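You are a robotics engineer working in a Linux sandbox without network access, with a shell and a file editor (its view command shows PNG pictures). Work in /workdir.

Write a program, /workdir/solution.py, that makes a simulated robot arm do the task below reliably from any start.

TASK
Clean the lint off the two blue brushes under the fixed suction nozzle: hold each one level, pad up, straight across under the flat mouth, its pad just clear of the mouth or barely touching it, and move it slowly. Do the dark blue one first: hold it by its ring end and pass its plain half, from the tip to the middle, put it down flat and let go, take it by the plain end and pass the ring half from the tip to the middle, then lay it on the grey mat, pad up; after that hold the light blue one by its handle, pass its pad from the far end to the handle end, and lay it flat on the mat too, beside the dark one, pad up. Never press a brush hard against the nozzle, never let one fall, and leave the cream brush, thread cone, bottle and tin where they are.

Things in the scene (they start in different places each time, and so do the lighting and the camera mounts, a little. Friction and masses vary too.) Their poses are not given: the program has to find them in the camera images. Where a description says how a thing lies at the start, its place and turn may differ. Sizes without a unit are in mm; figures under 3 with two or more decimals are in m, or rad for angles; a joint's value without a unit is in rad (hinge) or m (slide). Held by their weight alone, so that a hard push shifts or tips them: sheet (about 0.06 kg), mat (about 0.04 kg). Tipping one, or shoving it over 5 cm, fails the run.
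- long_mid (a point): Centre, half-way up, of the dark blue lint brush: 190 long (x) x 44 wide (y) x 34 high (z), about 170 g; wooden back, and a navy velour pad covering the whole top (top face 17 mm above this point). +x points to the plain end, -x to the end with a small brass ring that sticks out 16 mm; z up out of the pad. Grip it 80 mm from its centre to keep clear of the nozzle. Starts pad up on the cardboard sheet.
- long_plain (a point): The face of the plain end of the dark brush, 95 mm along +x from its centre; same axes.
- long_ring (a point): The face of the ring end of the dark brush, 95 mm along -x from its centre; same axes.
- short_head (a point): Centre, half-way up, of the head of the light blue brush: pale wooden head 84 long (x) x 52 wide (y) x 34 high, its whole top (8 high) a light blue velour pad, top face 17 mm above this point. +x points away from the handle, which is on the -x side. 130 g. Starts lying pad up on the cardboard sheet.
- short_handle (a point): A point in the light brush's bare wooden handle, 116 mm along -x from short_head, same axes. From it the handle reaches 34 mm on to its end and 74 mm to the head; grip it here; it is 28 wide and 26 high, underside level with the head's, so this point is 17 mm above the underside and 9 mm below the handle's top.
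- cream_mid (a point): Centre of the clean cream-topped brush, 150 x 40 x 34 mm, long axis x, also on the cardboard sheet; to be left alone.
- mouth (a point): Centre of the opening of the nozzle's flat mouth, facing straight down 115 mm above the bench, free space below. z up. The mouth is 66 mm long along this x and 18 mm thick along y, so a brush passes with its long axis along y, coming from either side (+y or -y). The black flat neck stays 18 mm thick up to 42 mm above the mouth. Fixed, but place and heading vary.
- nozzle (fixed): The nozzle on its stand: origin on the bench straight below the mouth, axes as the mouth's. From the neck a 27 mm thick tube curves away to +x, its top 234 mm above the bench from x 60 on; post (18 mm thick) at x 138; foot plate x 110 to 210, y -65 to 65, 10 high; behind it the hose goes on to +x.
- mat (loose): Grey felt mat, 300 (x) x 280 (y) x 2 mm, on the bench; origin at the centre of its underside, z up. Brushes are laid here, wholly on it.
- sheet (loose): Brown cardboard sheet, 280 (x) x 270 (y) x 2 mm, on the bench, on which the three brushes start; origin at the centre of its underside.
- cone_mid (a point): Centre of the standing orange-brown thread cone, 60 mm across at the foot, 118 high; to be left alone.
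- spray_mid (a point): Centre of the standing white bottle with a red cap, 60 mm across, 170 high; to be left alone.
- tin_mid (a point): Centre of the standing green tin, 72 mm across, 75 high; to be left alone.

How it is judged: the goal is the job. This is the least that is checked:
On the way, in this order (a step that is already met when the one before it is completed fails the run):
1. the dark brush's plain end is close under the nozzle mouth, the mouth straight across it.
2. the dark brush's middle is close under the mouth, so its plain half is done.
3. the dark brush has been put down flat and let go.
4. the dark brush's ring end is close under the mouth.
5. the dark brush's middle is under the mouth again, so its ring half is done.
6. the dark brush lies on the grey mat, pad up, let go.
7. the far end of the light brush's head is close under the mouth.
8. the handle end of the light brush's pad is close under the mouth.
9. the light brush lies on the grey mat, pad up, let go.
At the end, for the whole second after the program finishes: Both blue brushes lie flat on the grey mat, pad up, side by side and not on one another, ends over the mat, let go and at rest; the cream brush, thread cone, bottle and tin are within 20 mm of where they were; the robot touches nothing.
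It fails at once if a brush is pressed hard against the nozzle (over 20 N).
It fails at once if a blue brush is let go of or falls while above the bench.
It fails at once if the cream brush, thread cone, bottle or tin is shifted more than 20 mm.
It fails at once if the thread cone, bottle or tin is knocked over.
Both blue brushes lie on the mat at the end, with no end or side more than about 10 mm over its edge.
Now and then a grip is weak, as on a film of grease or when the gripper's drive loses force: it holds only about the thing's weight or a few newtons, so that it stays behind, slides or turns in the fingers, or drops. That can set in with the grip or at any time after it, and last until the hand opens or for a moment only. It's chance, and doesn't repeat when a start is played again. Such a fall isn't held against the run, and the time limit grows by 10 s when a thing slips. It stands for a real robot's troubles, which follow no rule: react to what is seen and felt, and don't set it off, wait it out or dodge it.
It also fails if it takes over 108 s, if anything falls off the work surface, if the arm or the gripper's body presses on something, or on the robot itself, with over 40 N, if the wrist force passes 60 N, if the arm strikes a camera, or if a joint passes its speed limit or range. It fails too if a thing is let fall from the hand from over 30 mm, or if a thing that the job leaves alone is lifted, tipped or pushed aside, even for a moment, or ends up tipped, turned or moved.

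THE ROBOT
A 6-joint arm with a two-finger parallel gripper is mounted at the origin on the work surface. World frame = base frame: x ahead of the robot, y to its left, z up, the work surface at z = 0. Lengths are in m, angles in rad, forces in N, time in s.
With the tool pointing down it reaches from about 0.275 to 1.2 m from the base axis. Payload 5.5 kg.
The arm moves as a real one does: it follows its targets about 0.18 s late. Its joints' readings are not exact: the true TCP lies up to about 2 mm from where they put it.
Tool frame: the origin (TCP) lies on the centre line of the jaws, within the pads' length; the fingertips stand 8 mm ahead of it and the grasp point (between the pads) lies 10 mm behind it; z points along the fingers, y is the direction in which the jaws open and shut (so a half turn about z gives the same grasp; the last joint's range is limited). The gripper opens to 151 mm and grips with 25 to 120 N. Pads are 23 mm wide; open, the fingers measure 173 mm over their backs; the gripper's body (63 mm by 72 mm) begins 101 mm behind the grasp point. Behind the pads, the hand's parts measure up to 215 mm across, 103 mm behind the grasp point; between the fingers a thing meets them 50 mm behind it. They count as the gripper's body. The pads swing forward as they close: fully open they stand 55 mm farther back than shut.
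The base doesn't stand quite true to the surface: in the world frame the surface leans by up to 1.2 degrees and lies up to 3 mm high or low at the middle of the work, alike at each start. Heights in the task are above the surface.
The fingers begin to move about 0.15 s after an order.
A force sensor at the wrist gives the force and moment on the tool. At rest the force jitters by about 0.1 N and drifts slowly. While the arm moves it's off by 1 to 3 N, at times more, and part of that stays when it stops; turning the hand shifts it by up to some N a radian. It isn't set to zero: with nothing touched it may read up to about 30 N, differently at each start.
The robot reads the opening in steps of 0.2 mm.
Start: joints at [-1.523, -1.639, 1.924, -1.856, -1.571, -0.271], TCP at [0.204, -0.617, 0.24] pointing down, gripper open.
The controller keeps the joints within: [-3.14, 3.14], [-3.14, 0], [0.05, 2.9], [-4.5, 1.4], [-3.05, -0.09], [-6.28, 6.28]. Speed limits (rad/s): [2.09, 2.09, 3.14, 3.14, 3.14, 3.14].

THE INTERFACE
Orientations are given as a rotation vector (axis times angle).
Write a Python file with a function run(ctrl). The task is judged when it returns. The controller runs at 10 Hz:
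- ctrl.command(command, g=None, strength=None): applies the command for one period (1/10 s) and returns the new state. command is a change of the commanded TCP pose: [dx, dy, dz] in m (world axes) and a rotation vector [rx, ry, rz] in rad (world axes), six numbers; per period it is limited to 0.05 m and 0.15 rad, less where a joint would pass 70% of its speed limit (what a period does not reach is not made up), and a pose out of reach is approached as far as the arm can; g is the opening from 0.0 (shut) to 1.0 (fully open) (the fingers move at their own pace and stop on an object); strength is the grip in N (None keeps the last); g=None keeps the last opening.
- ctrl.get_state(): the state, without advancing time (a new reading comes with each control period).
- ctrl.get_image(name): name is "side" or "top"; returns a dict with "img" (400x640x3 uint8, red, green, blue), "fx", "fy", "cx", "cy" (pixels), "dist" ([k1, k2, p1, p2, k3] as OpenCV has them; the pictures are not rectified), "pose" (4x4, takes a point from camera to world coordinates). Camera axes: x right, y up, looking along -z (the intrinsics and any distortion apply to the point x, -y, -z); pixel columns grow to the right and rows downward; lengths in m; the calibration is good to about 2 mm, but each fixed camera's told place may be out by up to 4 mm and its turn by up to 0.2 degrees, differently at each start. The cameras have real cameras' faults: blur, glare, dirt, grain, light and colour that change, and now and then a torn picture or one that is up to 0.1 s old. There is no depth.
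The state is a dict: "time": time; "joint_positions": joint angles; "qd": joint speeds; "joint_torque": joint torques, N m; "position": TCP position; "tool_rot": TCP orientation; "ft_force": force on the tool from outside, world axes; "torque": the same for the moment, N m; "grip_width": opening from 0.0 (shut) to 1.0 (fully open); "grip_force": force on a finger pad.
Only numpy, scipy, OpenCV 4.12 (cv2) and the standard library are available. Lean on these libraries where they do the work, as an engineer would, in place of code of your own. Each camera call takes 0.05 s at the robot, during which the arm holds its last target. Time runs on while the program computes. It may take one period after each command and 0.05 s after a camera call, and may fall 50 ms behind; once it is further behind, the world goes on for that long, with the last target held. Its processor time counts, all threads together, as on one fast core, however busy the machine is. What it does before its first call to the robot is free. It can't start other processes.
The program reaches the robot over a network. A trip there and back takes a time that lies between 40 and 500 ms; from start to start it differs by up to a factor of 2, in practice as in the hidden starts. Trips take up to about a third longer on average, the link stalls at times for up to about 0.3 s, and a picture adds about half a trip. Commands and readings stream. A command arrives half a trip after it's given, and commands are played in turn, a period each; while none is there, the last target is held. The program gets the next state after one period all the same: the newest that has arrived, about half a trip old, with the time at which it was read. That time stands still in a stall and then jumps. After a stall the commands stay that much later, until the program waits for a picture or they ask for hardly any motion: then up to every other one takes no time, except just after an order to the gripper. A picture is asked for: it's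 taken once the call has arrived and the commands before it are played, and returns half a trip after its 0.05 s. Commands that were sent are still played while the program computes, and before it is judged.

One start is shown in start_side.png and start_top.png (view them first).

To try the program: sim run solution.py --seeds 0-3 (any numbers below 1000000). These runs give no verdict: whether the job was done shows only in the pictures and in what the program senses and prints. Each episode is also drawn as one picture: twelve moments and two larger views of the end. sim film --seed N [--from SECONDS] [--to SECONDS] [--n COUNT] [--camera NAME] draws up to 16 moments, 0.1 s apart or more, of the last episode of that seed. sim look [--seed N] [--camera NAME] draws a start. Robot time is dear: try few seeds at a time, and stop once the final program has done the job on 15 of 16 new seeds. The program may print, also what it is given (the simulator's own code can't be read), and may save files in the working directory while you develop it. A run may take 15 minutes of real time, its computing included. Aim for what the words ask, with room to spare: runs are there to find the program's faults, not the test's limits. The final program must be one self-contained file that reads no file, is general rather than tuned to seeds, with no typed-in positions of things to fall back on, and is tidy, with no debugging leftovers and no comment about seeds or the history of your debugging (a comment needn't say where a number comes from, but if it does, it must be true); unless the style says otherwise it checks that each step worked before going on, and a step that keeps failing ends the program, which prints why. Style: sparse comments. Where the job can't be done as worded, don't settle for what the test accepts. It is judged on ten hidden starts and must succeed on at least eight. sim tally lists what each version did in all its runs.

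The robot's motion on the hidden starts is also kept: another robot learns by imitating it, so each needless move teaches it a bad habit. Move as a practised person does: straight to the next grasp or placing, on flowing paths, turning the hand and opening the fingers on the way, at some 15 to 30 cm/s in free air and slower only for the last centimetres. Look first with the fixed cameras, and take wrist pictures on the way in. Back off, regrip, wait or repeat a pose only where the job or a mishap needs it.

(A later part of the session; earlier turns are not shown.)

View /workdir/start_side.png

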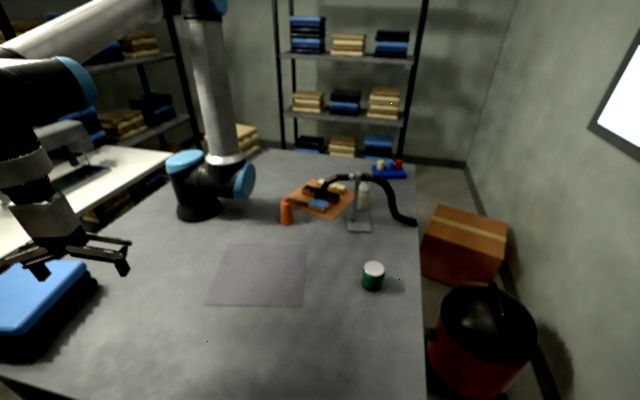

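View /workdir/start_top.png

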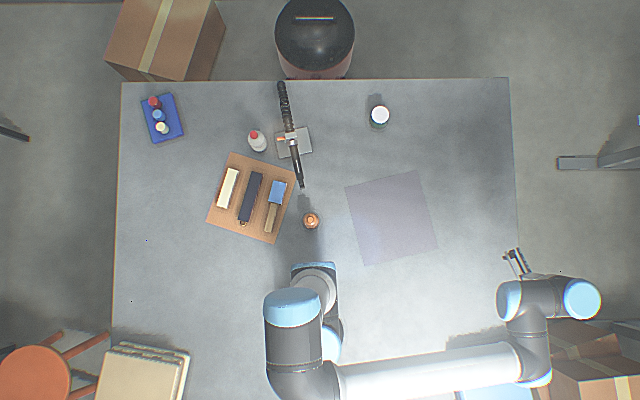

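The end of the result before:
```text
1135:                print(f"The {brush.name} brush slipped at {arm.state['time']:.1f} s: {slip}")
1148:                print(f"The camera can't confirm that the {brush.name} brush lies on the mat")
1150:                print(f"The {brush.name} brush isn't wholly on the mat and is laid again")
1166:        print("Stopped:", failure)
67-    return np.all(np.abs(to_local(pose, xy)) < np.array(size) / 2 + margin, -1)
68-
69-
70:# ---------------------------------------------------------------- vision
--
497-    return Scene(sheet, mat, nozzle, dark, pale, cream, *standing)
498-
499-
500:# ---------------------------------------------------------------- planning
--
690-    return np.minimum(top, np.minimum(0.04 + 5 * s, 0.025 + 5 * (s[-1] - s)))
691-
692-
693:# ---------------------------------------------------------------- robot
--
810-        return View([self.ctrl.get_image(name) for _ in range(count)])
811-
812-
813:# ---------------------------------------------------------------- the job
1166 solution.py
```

```bash
cd /workdir; sim run solution.py --seeds 300-303
```

```text
seed 300: ran (50.92 s, 1.33 s of it while the program computed)
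  peaks (forces smoothed over 0.04 s; joint_speed as a share of its limit): {'wrist_N': 24.62, 'joint_speed': 0.36}
seed 301: ran (56.24 s, 1.23 s of it while the program computed)
  peaks (forces smoothed over 0.04 s; joint_speed as a share of its limit): {'wrist_N': 25.41, 'joint_speed': 0.37}
  printed:
    The dark brush slipped at 8.0 s: it has jerked in the fingers
    The dark brush slipped at 23.5 s: the grip has given way
seed 302: ran (51.03 s, 1.33 s of it while the program computed)
  peaks (forces smoothed over 0.04 s; joint_speed as a share of its limit): {'wrist_N': 23.15, 'joint_speed': 0.36}
seed 303: ran (51.12 s, 1.25 s of it while the program computed)
  peaks (forces smoothed over 0.04 s; joint_speed as a share of its limit): {'wrist_N': 21.18, 'joint_speed': 0.37}
seed 300 drawn, picture: /workdir/pics/film_56_300.png
seed 301 drawn, picture: /workdir/pics/film_56_301.png
seed 302 drawn, picture: /workdir/pics/film_56_302.png
seed 303 drawn, picture: /workdir/pics/film_56_303.png
4 run
```

View /workdir/pics/film_56_300.png

View /workdir/pics/film_56_301.png

View /workdir/pics/film_56_302.png

View /workdir/pics/film_56_303.png

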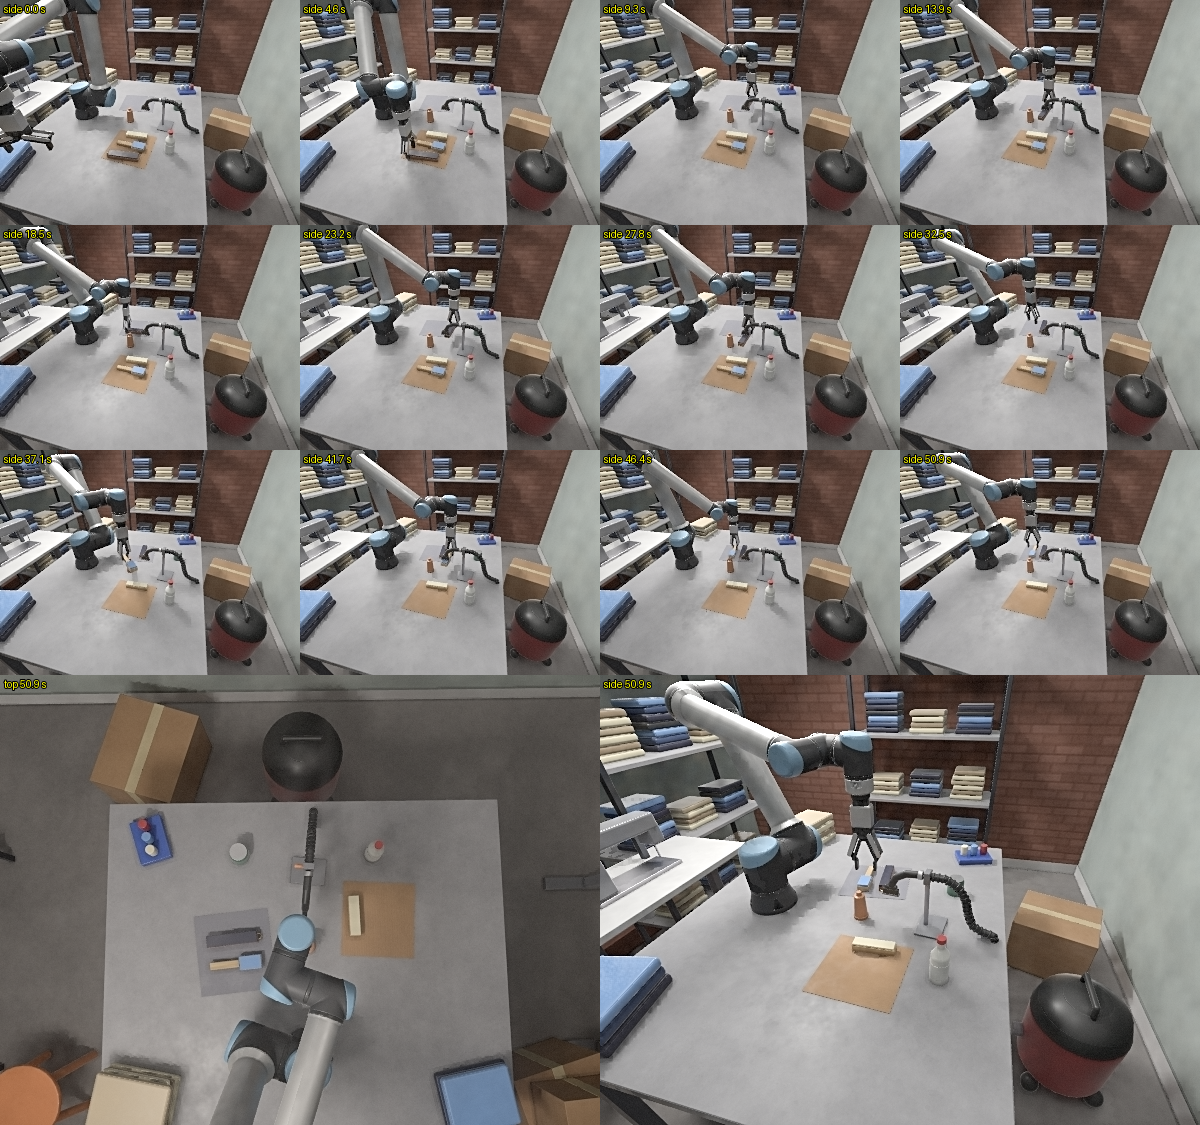

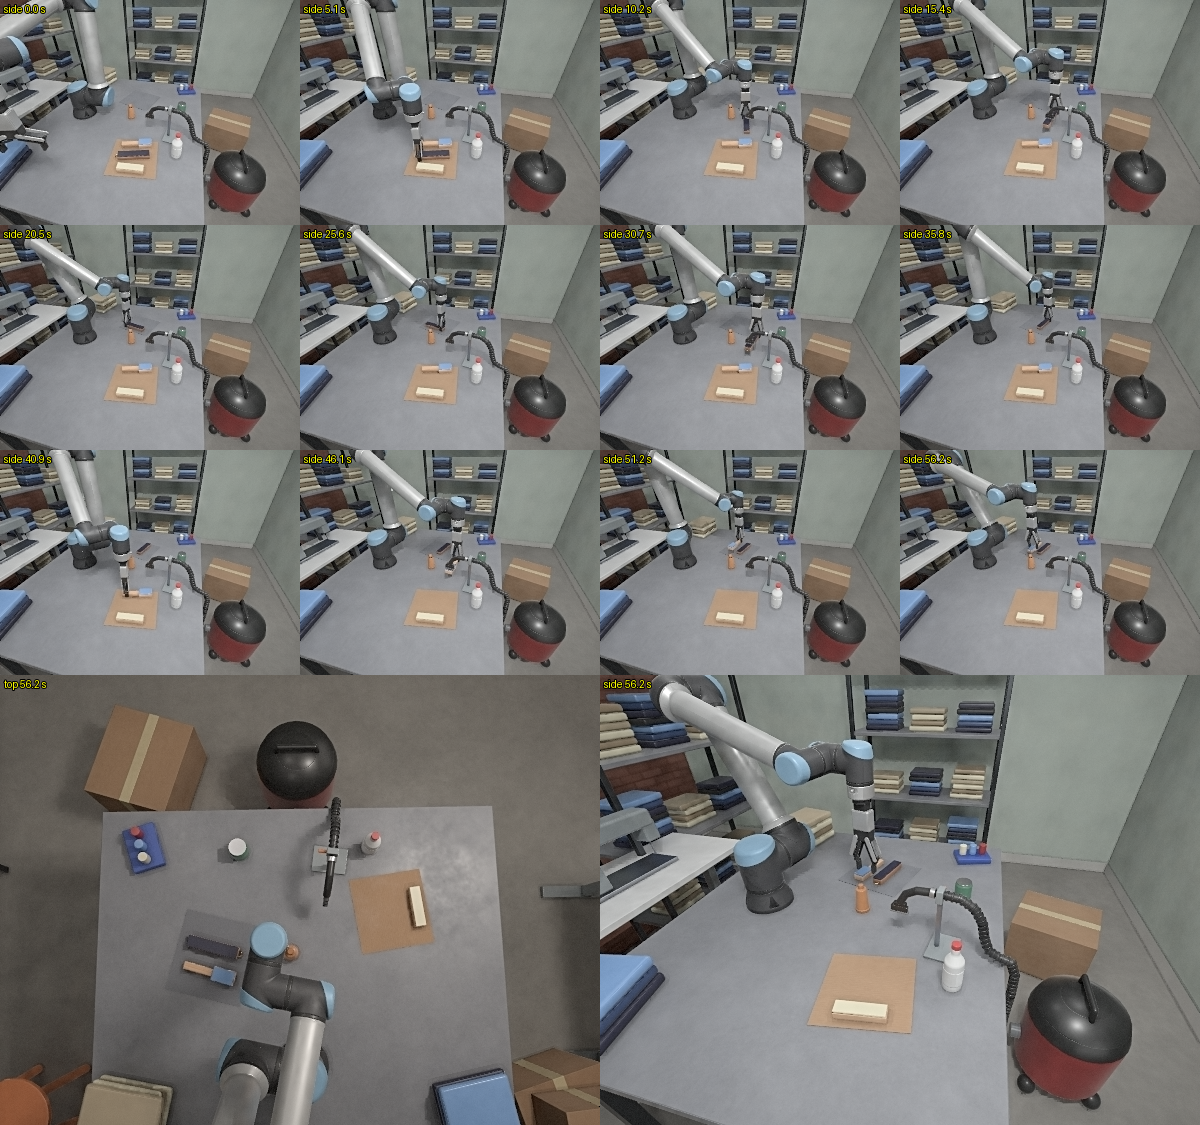

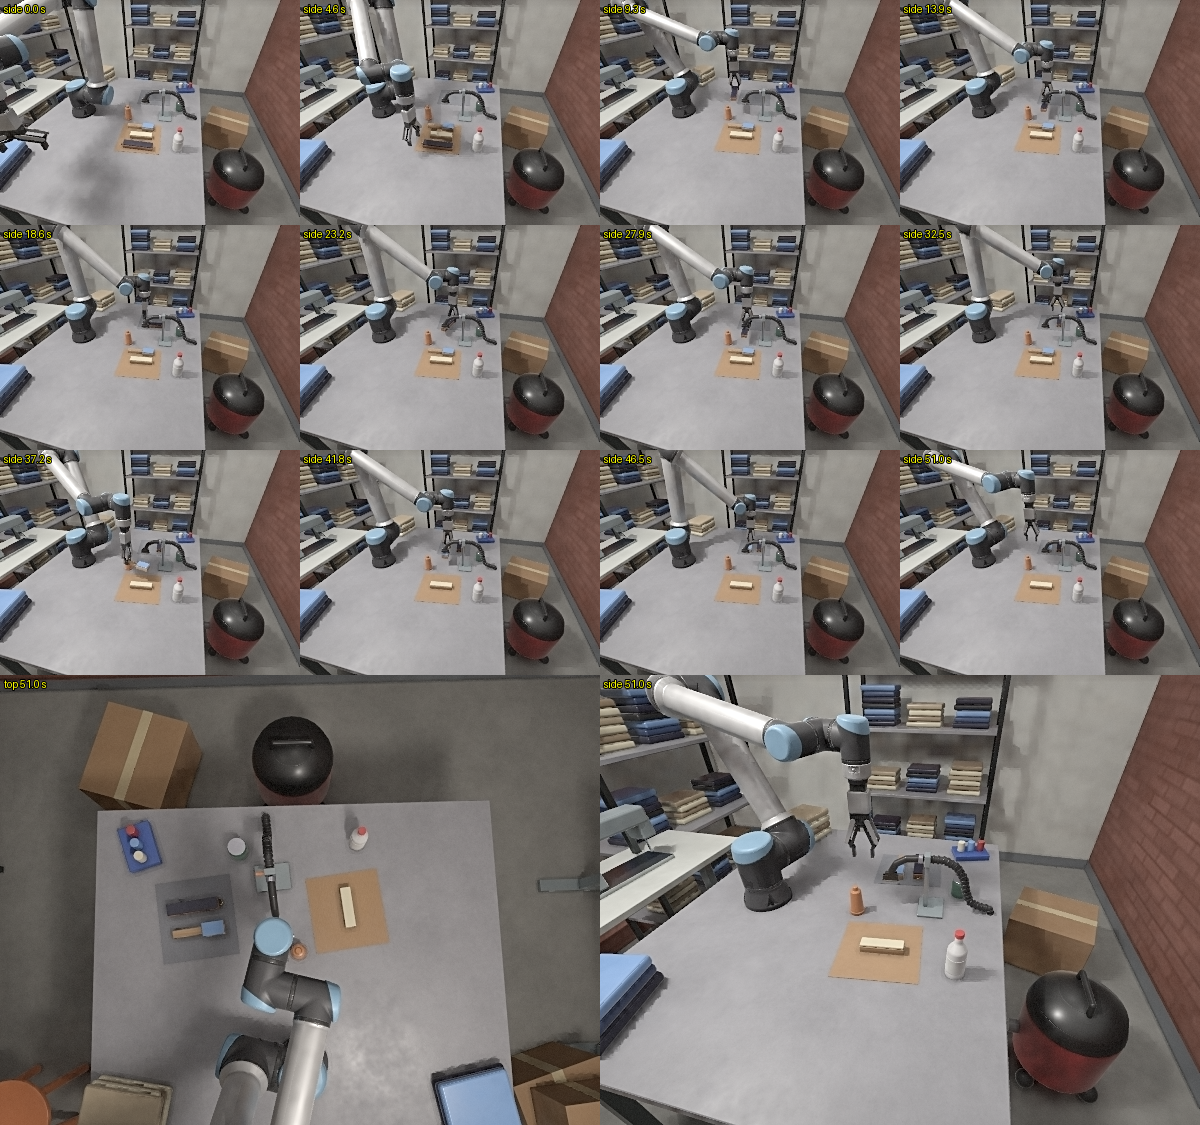

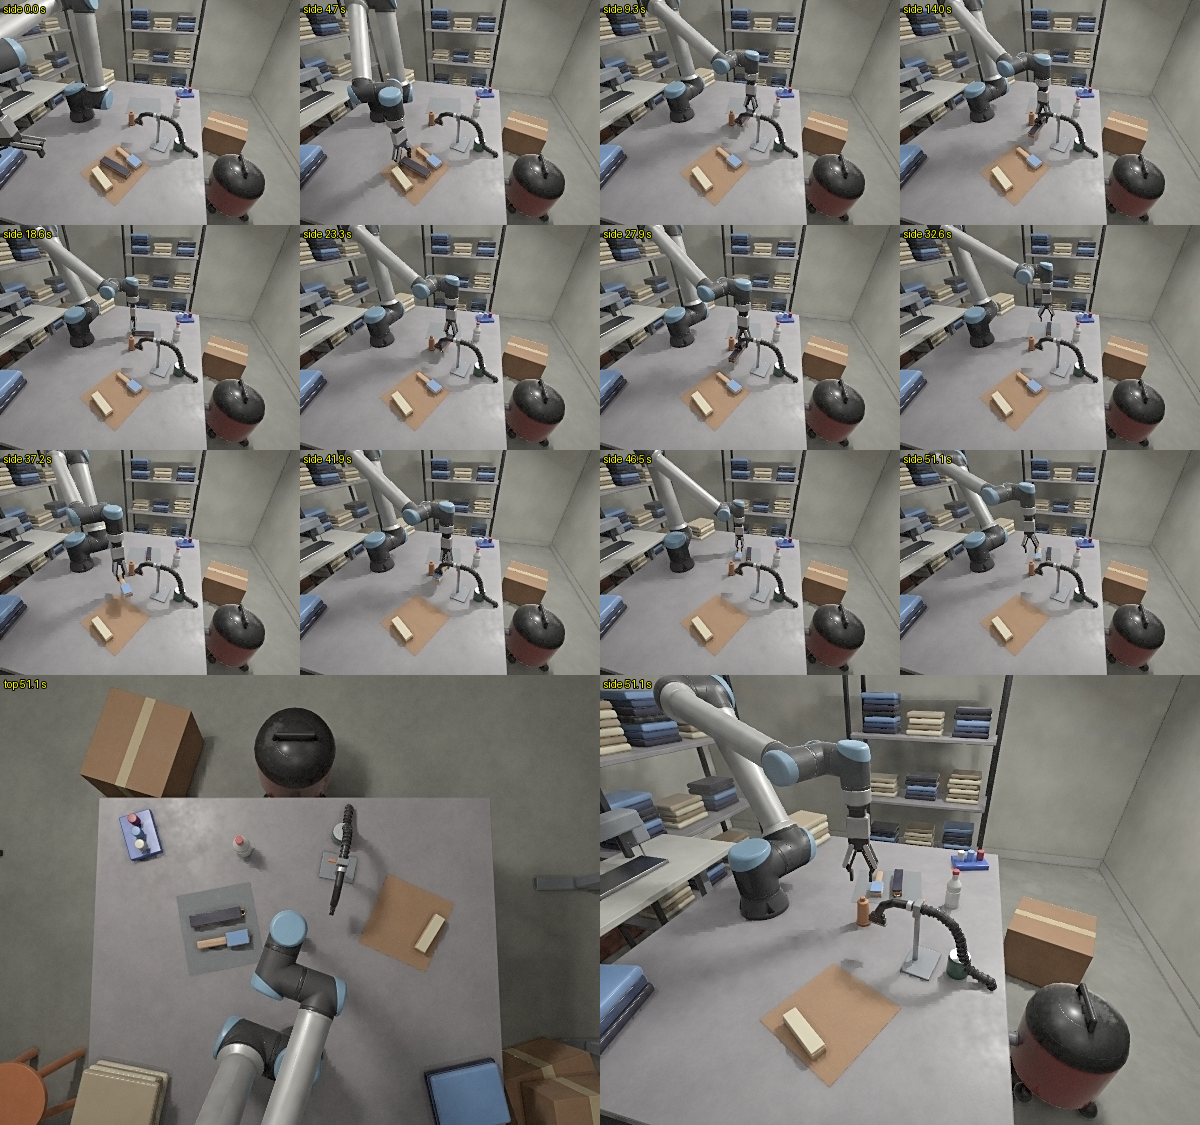

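```bash
cd /workdir; sim run solution.py --seeds 304-307 | tee o.txt; cat > mont.py <<'E'
import cv2,numpy as np,sys,re
fs=re.findall(r'picture: (\S+)',open('o.txt').read())
rows=[]
for f in fs:
    im=cv2.imread(f); a=cv2.resize(im[:225,:300],(600,450)); r=np.hstack([a,im[675:1125]]); cv2.putText(r,f[-7:-4],(500,40),0,1.2,(0,255,255),2); rows.append(r)
cv2.imwrite('m1.png',np.vstack(rows))
E
python3 mont.py
```

View /workdir/m1.png

```text
seed 304: ran (57.6 s, 1.25 s of it while the program computed)
  peaks (forces smoothed over 0.04 s; joint_speed as a share of its limit): {'wrist_N': 22.62, 'joint_speed': 0.43}
  printed:
    The dark brush slipped at 10.4 s: its weight has shifted
seed 305: ran (61.91 s, 1.19 s of it while the program computed)
  peaks (forces smoothed over 0.04 s; joint_speed as a share of its limit): {'wrist_N': 28.03, 'joint_speed': 0.37}
  printed:
    The dark brush slipped at 29.2 s: its weight has shifted
    The light brush slipped at 45.3 s: the grip has given way
seed 306: ran (54.55 s, 1.18 s of it while the program computed)
  peaks (forces smoothed over 0.04 s; joint_speed as a share of its limit): {'wrist_N': 26.1, 'joint_speed': 0.37}
  printed:
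    The dark brush slipped at 21.8 s: the grip has given way
seed 307: stopped at 64.18 s: the force at the wrist passed 60 N (64.18 s, 1.26 s of it while the program computed)
  peaks (forces smoothed over 0.04 s; joint_speed as a share of its limit): {'wrist_N': 68.22, 'joint_speed': 0.42}
  printed:
    The dark brush slipped at 25.6 s: it has jerked in the fingers
    The dark brush slipped at 28.4 s: the grip has given way
    The dark brush slipped at 30.3 s: the grip has given way
    The dark brush isn't wholly on the mat and is laid again
seed 304 drawn, picture: /workdir/pics/film_60_304.png
seed 305 drawn, picture: /workdir/pics/film_60_305.png
seed 306 drawn, picture: /workdir/pics/film_60_306.png
seed 307 drawn, picture: /workdir/pics/film_60_307.png
4 run
```

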